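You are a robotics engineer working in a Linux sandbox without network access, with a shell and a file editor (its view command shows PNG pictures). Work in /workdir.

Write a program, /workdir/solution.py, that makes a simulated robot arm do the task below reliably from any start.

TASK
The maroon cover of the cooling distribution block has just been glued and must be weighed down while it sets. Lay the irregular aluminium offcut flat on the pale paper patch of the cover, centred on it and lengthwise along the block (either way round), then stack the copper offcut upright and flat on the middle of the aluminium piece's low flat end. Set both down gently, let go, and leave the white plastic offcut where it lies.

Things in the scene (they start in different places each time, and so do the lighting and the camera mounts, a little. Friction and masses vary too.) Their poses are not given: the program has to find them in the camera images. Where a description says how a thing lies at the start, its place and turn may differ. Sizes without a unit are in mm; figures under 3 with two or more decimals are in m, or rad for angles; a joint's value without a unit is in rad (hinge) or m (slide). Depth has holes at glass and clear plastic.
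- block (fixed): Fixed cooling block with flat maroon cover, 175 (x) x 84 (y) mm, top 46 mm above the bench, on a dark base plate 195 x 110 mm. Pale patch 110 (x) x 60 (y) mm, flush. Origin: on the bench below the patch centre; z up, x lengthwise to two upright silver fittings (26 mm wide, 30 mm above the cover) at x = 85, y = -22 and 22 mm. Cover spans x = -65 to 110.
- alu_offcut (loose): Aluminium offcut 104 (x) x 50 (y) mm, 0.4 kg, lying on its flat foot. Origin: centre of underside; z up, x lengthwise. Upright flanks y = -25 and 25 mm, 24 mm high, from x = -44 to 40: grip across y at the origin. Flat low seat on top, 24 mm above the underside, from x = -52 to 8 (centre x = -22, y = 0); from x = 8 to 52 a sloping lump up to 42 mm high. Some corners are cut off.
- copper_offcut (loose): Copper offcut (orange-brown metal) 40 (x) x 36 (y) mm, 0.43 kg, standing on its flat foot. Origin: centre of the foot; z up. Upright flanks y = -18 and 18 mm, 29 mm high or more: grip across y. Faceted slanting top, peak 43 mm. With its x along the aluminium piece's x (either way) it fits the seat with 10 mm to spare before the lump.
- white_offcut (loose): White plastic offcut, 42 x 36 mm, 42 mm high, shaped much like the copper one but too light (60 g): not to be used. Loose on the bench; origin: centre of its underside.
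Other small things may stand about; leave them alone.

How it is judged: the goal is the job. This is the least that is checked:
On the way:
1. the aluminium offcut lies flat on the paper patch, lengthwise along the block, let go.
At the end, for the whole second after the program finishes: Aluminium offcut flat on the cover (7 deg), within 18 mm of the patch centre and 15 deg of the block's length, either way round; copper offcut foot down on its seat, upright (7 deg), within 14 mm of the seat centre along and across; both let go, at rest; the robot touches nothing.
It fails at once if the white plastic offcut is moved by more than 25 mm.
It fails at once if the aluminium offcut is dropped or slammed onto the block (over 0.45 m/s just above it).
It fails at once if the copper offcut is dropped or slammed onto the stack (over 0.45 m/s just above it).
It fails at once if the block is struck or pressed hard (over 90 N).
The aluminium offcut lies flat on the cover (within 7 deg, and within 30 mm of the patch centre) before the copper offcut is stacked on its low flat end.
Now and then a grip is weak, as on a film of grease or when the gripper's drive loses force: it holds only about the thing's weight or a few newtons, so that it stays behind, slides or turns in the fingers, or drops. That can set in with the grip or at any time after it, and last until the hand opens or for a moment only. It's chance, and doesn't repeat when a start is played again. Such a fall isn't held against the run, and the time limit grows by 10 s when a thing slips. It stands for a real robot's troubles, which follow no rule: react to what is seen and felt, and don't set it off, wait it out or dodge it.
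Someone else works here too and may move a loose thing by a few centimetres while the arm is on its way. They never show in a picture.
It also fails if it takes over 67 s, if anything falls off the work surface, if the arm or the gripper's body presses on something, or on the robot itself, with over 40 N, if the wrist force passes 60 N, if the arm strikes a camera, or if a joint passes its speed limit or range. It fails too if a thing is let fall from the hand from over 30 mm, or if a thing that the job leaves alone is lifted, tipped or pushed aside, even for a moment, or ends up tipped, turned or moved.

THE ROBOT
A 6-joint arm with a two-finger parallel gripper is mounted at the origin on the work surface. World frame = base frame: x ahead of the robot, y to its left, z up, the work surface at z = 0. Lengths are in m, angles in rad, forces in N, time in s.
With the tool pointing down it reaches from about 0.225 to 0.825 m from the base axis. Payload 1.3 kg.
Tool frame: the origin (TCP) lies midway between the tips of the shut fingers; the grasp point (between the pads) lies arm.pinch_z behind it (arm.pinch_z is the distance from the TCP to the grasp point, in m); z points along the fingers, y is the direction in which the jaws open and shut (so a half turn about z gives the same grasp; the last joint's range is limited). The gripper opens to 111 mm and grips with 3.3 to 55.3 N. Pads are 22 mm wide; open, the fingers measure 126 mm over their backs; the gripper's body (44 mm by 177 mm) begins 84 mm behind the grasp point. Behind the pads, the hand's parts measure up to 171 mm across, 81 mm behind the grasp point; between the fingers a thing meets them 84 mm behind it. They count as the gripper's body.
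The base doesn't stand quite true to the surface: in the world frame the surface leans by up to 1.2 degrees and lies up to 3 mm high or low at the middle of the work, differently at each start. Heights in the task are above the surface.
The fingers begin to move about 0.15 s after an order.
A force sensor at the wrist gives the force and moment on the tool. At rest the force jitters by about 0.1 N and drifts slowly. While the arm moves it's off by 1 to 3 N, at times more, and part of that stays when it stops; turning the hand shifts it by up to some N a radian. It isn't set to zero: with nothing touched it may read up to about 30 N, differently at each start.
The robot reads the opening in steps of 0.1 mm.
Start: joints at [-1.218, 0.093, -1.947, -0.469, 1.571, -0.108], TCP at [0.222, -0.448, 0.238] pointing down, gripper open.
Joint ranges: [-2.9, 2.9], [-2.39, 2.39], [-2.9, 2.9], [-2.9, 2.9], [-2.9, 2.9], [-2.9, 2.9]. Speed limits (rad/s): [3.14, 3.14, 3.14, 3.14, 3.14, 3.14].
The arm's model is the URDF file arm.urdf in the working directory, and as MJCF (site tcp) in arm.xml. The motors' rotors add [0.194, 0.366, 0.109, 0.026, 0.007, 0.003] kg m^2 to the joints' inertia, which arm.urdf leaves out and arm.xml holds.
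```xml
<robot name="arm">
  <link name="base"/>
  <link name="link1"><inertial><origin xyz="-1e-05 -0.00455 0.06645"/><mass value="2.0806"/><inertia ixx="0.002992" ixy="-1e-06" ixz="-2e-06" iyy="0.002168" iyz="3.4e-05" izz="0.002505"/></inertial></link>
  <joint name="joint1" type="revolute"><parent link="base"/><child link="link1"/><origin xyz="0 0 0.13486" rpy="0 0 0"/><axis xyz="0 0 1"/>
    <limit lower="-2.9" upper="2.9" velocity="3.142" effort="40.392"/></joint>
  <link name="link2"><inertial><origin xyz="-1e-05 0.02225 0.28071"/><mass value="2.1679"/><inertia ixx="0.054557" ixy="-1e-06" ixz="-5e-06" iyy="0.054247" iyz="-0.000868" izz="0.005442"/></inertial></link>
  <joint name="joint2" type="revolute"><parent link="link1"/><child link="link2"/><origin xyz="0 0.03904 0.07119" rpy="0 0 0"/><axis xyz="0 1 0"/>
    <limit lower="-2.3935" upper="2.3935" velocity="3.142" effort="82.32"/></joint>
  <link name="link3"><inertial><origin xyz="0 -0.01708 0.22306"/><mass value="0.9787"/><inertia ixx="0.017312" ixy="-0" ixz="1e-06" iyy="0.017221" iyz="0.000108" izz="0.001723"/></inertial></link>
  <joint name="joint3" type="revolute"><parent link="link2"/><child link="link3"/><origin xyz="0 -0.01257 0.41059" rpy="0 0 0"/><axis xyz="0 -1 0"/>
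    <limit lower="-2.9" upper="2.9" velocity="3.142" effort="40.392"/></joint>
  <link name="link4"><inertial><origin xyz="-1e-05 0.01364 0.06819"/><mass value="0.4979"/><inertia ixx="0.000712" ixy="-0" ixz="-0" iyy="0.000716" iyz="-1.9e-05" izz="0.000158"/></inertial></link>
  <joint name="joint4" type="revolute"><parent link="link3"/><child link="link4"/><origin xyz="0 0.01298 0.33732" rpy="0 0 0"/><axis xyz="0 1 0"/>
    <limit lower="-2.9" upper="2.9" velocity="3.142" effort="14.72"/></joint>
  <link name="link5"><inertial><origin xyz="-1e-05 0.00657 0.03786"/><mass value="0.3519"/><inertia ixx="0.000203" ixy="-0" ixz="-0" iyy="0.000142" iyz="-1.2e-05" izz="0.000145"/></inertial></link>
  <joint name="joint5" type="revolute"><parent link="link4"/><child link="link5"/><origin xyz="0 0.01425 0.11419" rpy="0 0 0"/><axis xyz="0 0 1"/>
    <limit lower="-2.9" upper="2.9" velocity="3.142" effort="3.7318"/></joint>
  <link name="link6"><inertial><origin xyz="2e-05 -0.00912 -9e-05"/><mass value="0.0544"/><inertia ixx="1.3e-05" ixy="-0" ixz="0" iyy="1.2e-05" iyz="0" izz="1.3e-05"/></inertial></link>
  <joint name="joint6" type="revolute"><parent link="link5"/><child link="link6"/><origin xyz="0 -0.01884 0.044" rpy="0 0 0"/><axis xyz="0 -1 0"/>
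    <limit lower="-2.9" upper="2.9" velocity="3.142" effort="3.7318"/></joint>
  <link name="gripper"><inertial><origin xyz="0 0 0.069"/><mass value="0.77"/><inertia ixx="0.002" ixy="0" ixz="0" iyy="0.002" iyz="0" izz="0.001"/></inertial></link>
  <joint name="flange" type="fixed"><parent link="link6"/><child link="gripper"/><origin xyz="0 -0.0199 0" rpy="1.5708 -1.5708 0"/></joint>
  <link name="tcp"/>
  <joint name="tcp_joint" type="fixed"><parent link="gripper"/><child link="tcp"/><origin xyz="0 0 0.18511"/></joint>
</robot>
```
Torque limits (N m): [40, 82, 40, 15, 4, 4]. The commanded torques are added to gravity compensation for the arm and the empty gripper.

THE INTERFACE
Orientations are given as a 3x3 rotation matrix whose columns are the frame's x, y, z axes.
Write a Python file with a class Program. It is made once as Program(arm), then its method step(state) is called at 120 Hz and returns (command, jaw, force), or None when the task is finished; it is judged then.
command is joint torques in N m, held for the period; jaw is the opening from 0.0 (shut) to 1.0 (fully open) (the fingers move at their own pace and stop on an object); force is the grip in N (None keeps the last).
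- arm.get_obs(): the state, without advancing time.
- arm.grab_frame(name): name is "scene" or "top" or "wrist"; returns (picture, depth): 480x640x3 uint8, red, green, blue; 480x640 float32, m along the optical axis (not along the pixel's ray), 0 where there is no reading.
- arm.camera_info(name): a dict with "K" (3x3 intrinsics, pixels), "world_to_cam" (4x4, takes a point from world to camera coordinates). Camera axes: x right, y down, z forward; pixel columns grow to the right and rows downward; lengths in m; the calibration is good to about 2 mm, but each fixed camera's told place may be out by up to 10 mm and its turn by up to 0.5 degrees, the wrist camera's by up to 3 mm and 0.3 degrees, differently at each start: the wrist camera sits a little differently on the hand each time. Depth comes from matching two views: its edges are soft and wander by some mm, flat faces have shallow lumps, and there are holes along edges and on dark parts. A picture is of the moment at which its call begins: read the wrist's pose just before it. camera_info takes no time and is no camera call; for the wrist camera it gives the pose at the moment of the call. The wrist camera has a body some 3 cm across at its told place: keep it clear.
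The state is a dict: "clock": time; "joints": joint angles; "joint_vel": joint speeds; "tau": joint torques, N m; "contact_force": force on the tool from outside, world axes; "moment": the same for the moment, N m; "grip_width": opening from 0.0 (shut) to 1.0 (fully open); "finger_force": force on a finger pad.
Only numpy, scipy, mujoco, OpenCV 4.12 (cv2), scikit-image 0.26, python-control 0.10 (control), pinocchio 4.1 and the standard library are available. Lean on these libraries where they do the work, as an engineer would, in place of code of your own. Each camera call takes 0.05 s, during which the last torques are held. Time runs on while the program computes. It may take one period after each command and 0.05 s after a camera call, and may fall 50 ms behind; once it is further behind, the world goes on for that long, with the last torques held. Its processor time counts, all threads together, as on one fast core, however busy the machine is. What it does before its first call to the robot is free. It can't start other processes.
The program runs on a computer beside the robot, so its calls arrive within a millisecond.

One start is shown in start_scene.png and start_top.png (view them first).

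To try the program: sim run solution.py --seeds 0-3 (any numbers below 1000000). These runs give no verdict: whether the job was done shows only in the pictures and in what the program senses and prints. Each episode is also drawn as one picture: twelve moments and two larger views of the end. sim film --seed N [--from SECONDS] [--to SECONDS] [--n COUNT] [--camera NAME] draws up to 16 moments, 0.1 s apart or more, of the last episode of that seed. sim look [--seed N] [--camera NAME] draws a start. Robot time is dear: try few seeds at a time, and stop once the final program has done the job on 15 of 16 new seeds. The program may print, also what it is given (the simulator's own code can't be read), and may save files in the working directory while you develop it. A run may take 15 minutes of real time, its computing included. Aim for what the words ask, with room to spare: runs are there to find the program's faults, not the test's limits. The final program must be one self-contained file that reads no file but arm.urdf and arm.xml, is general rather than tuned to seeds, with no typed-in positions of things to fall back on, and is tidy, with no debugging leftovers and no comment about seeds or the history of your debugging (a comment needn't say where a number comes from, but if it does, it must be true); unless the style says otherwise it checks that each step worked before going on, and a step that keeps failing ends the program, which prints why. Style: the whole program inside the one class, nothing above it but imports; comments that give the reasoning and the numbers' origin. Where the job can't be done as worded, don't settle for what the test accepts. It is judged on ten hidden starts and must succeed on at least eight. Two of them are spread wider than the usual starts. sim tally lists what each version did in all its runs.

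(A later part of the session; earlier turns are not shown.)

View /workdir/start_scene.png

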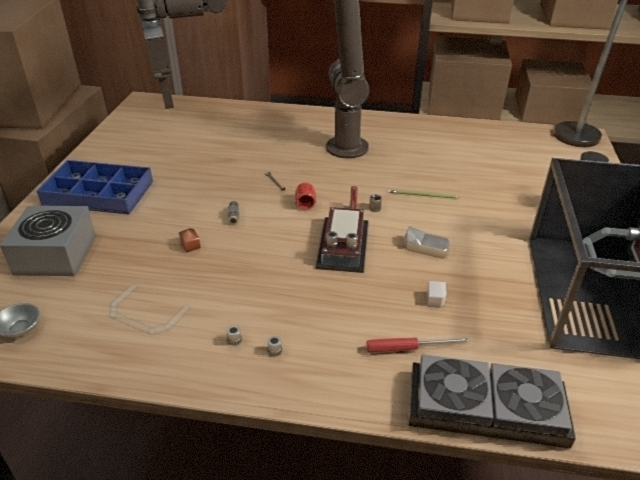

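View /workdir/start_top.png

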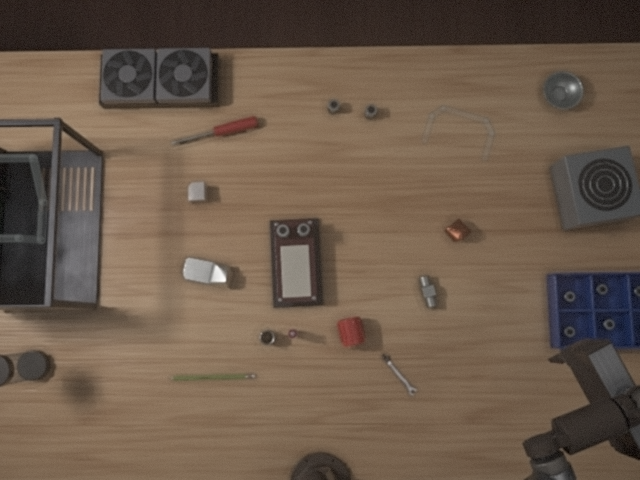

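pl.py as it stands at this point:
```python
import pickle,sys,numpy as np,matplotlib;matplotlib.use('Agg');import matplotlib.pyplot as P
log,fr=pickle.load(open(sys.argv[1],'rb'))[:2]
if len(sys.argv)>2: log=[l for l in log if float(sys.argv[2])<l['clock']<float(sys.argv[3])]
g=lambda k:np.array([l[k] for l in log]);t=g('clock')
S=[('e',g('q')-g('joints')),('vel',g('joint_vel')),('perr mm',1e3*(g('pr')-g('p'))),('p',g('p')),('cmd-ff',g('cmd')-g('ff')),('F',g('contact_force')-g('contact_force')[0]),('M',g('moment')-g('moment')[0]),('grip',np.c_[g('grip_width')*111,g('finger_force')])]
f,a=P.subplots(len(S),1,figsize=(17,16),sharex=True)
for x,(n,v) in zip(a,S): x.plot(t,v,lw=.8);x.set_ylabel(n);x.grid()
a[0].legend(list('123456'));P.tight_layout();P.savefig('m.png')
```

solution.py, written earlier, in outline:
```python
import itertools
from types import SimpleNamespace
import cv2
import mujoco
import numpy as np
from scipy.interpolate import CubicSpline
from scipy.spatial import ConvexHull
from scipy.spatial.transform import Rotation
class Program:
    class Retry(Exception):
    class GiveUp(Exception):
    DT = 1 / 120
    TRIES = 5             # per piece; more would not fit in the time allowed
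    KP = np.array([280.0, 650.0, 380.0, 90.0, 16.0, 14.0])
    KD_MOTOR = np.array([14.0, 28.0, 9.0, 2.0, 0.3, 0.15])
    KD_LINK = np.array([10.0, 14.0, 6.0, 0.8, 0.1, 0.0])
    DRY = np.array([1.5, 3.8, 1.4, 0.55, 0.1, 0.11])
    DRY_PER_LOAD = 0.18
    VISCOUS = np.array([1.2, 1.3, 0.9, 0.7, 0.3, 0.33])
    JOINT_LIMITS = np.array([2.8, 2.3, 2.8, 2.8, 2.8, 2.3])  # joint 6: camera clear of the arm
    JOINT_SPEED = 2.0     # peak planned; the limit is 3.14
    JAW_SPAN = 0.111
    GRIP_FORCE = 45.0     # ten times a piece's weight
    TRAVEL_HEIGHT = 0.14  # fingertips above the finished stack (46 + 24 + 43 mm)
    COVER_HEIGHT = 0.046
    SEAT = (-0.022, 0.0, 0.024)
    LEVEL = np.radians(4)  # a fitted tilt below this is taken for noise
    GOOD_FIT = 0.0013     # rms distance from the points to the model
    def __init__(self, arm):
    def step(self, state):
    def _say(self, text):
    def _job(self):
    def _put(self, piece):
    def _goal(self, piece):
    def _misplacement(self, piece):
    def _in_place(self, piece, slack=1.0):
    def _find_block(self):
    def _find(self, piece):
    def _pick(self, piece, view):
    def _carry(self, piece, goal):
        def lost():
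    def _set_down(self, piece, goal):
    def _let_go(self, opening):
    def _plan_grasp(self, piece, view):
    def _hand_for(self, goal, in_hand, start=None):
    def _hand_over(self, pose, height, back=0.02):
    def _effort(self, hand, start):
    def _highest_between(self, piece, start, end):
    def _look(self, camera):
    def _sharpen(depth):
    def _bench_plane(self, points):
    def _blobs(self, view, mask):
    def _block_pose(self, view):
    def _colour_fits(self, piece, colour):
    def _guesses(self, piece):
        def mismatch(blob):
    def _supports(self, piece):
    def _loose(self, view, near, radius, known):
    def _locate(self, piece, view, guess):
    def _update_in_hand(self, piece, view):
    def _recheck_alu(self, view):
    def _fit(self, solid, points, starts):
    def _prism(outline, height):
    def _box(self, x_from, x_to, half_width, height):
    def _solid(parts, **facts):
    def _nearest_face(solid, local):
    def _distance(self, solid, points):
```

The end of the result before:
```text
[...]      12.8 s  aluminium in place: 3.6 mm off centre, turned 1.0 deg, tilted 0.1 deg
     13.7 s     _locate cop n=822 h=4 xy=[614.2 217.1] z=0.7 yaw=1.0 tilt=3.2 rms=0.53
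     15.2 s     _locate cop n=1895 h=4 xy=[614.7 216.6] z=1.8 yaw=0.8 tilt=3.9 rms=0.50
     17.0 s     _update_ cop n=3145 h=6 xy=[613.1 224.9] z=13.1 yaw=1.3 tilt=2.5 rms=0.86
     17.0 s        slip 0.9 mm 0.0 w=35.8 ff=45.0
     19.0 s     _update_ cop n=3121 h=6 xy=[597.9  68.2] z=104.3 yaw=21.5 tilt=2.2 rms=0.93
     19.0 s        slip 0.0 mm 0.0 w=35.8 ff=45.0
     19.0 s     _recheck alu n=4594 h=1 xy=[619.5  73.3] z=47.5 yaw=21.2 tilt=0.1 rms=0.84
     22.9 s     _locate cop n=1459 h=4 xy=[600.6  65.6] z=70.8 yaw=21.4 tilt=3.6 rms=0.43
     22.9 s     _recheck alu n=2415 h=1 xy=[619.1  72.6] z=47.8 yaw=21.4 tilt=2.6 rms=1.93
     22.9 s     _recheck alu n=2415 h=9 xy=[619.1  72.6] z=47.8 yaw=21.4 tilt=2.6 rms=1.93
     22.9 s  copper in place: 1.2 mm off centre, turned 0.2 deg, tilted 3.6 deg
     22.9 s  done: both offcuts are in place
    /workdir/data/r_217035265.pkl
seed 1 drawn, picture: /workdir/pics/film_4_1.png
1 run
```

```bash
cd /workdir; python3 pl.py data/r_217035265.pkl
```

View /workdir/m.png

View /workdir/pics/film_4_1.png

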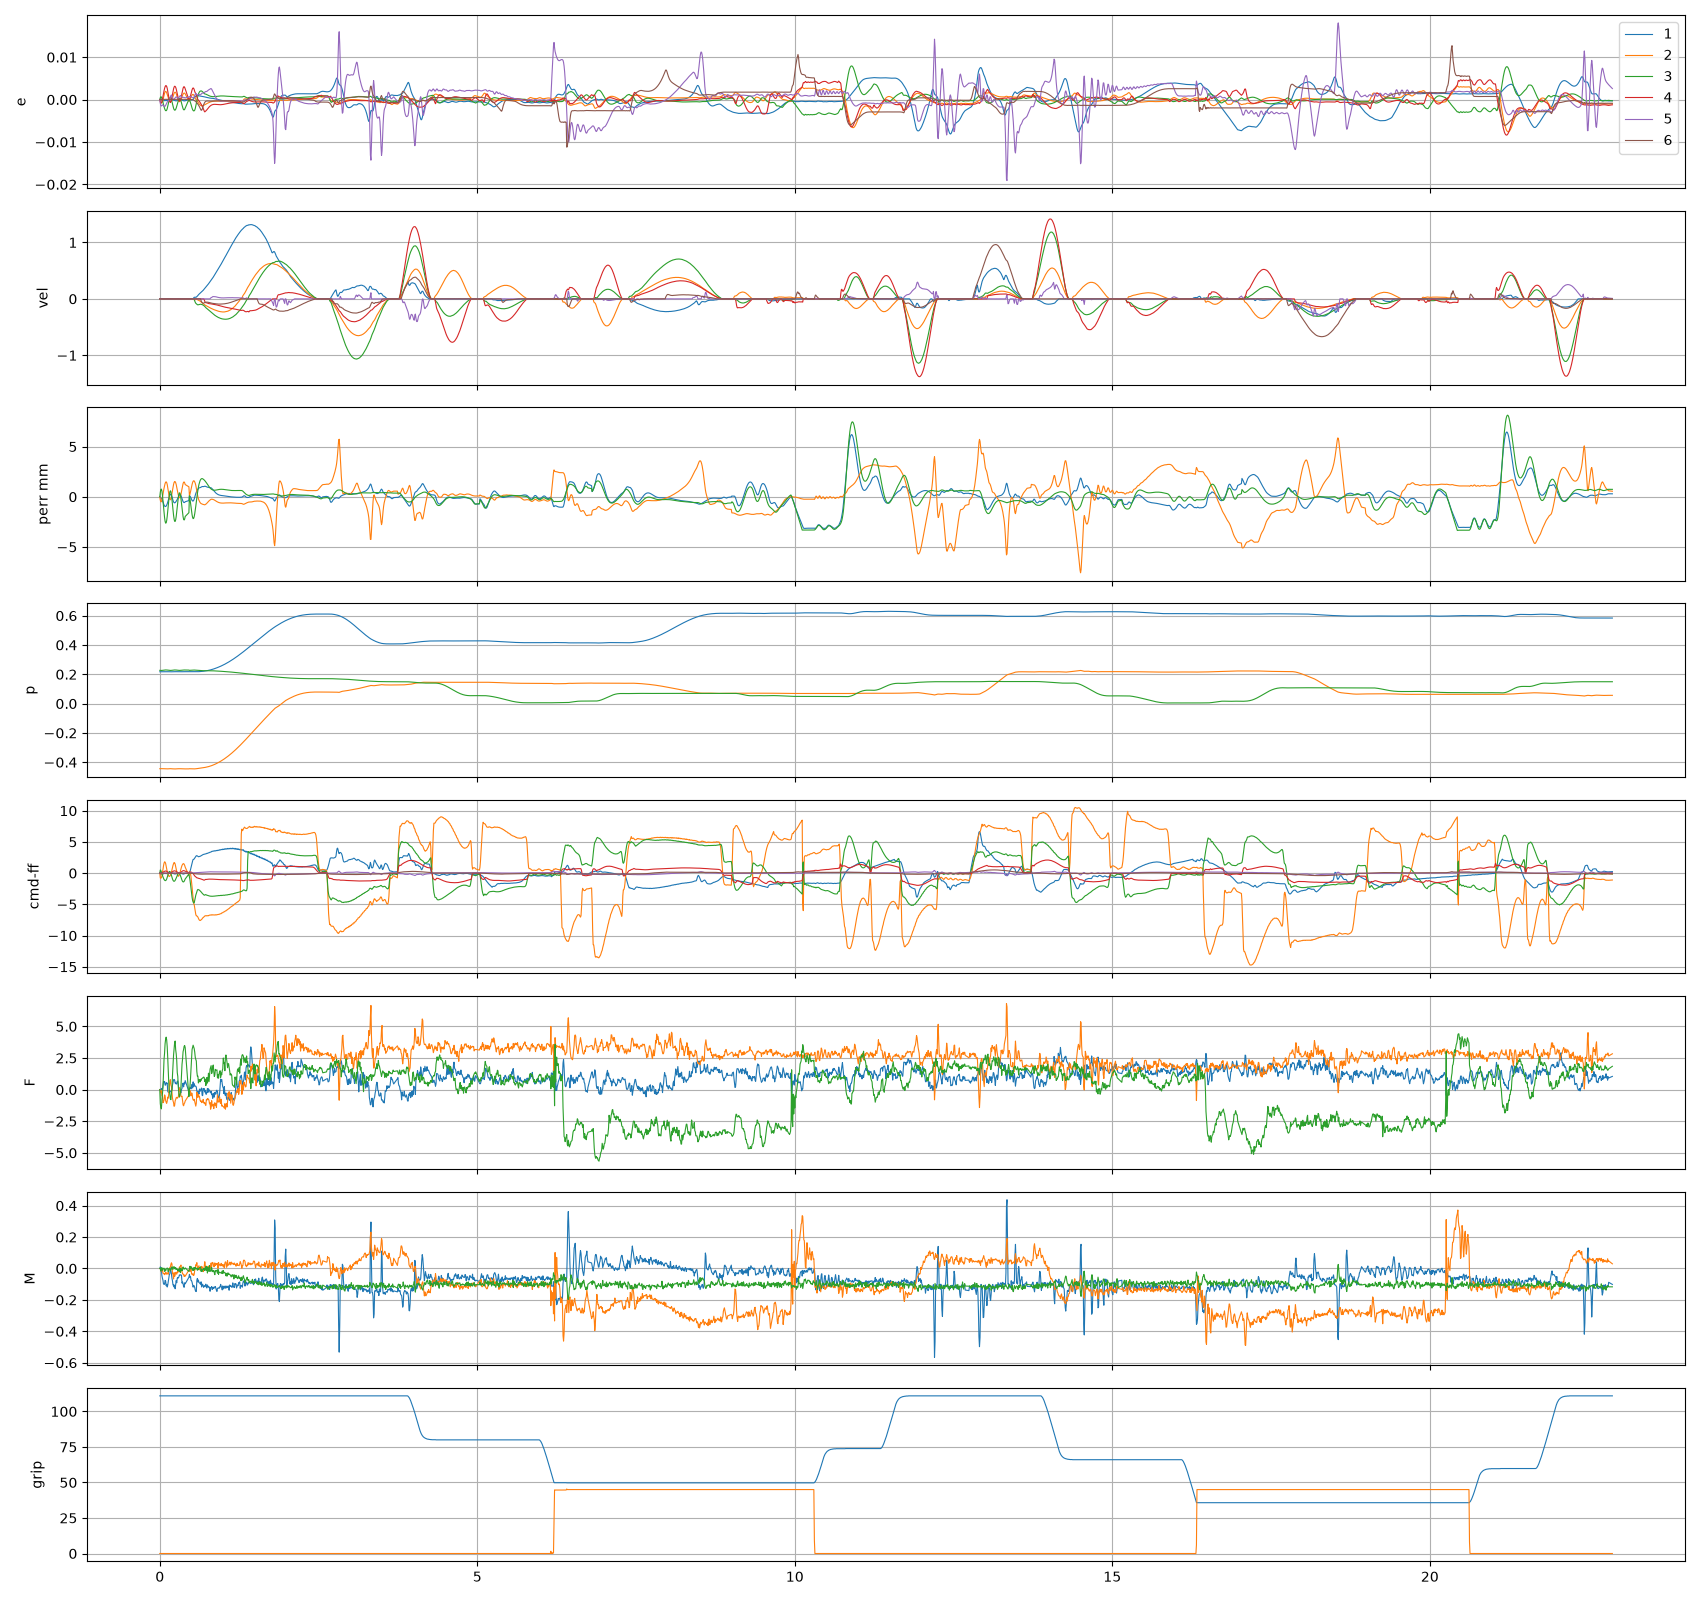

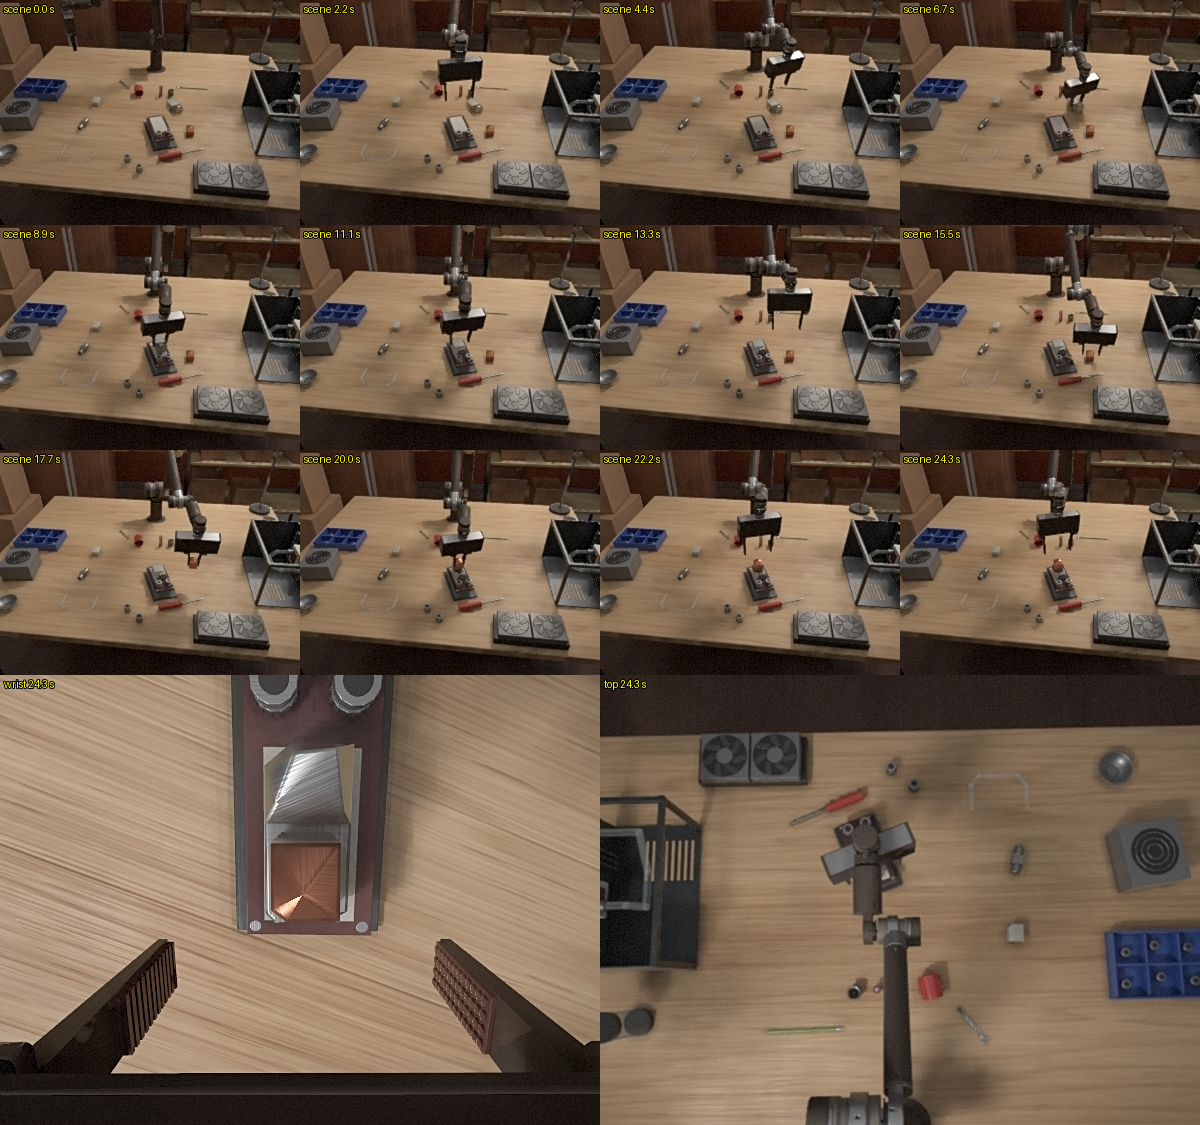

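```bash
cd /workdir; cat > off.py <<'E'
import pickle,glob,sys,numpy as np,cv2,matplotlib;matplotlib.use('Agg');import matplotlib.pyplot as Pl
import solution
np.set_printoptions(precision=3,suppress=True,linewidth=150)
class A:
    pinch_z=.0115
    def camera_info(s,n): return s.f[2]
    def grab_frame(s,n): return s.f[3],s.f[4]
    def get_obs(s): return s.f[1]
def view(P,f):
    P.arm.f=f;P.state=f[1];P.q_ref=f[1]['joints'];g=P._look(f[0])
    try:
        while 1: next(g)
    except StopIteration as e: return e.value
def load(fn):
    log,fr,fits=pickle.load(open(fn,'rb'));P=solution.Program(A());P.bench=fits[0][5];P.block.pose=fits[0][6];return P,log,fr,fits
E
cat > t1.py <<'E'
from off import *
P,log,fr,fits=load('data/r_217035265.pkl')
f,a=Pl.subplots(3,3,figsize=(20,14))
for r,(i,pc,k) in enumerate(((2,P.alu,0),(7,P.copper,5),(11,P.copper,10))):
    v=view(P,fr[i]);pc.pose=fits[k][3];pts=v.points[v.valid];l=P._apply(np.linalg.inv(P._levelled(pc.pose)),pts)*1e3;d=P._distance(pc,pts);m=(abs(l[:,:2])<110).all(1)
    h=v.height.copy();h[~v.valid]=np.nan;a[r,0].imshow(h,cmap='turbo',vmin=0,vmax=.12)
    a[r,1].scatter(l[m,0],l[m,2],c=d[m]>.005,s=3,cmap='bwr');a[r,2].scatter(l[m,1],l[m,2],c=d[m]>.005,s=3,cmap='bwr')
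Pl.tight_layout();Pl.savefig('m.png',dpi=85)
E
python3 t1.py
```

View /workdir/m.png

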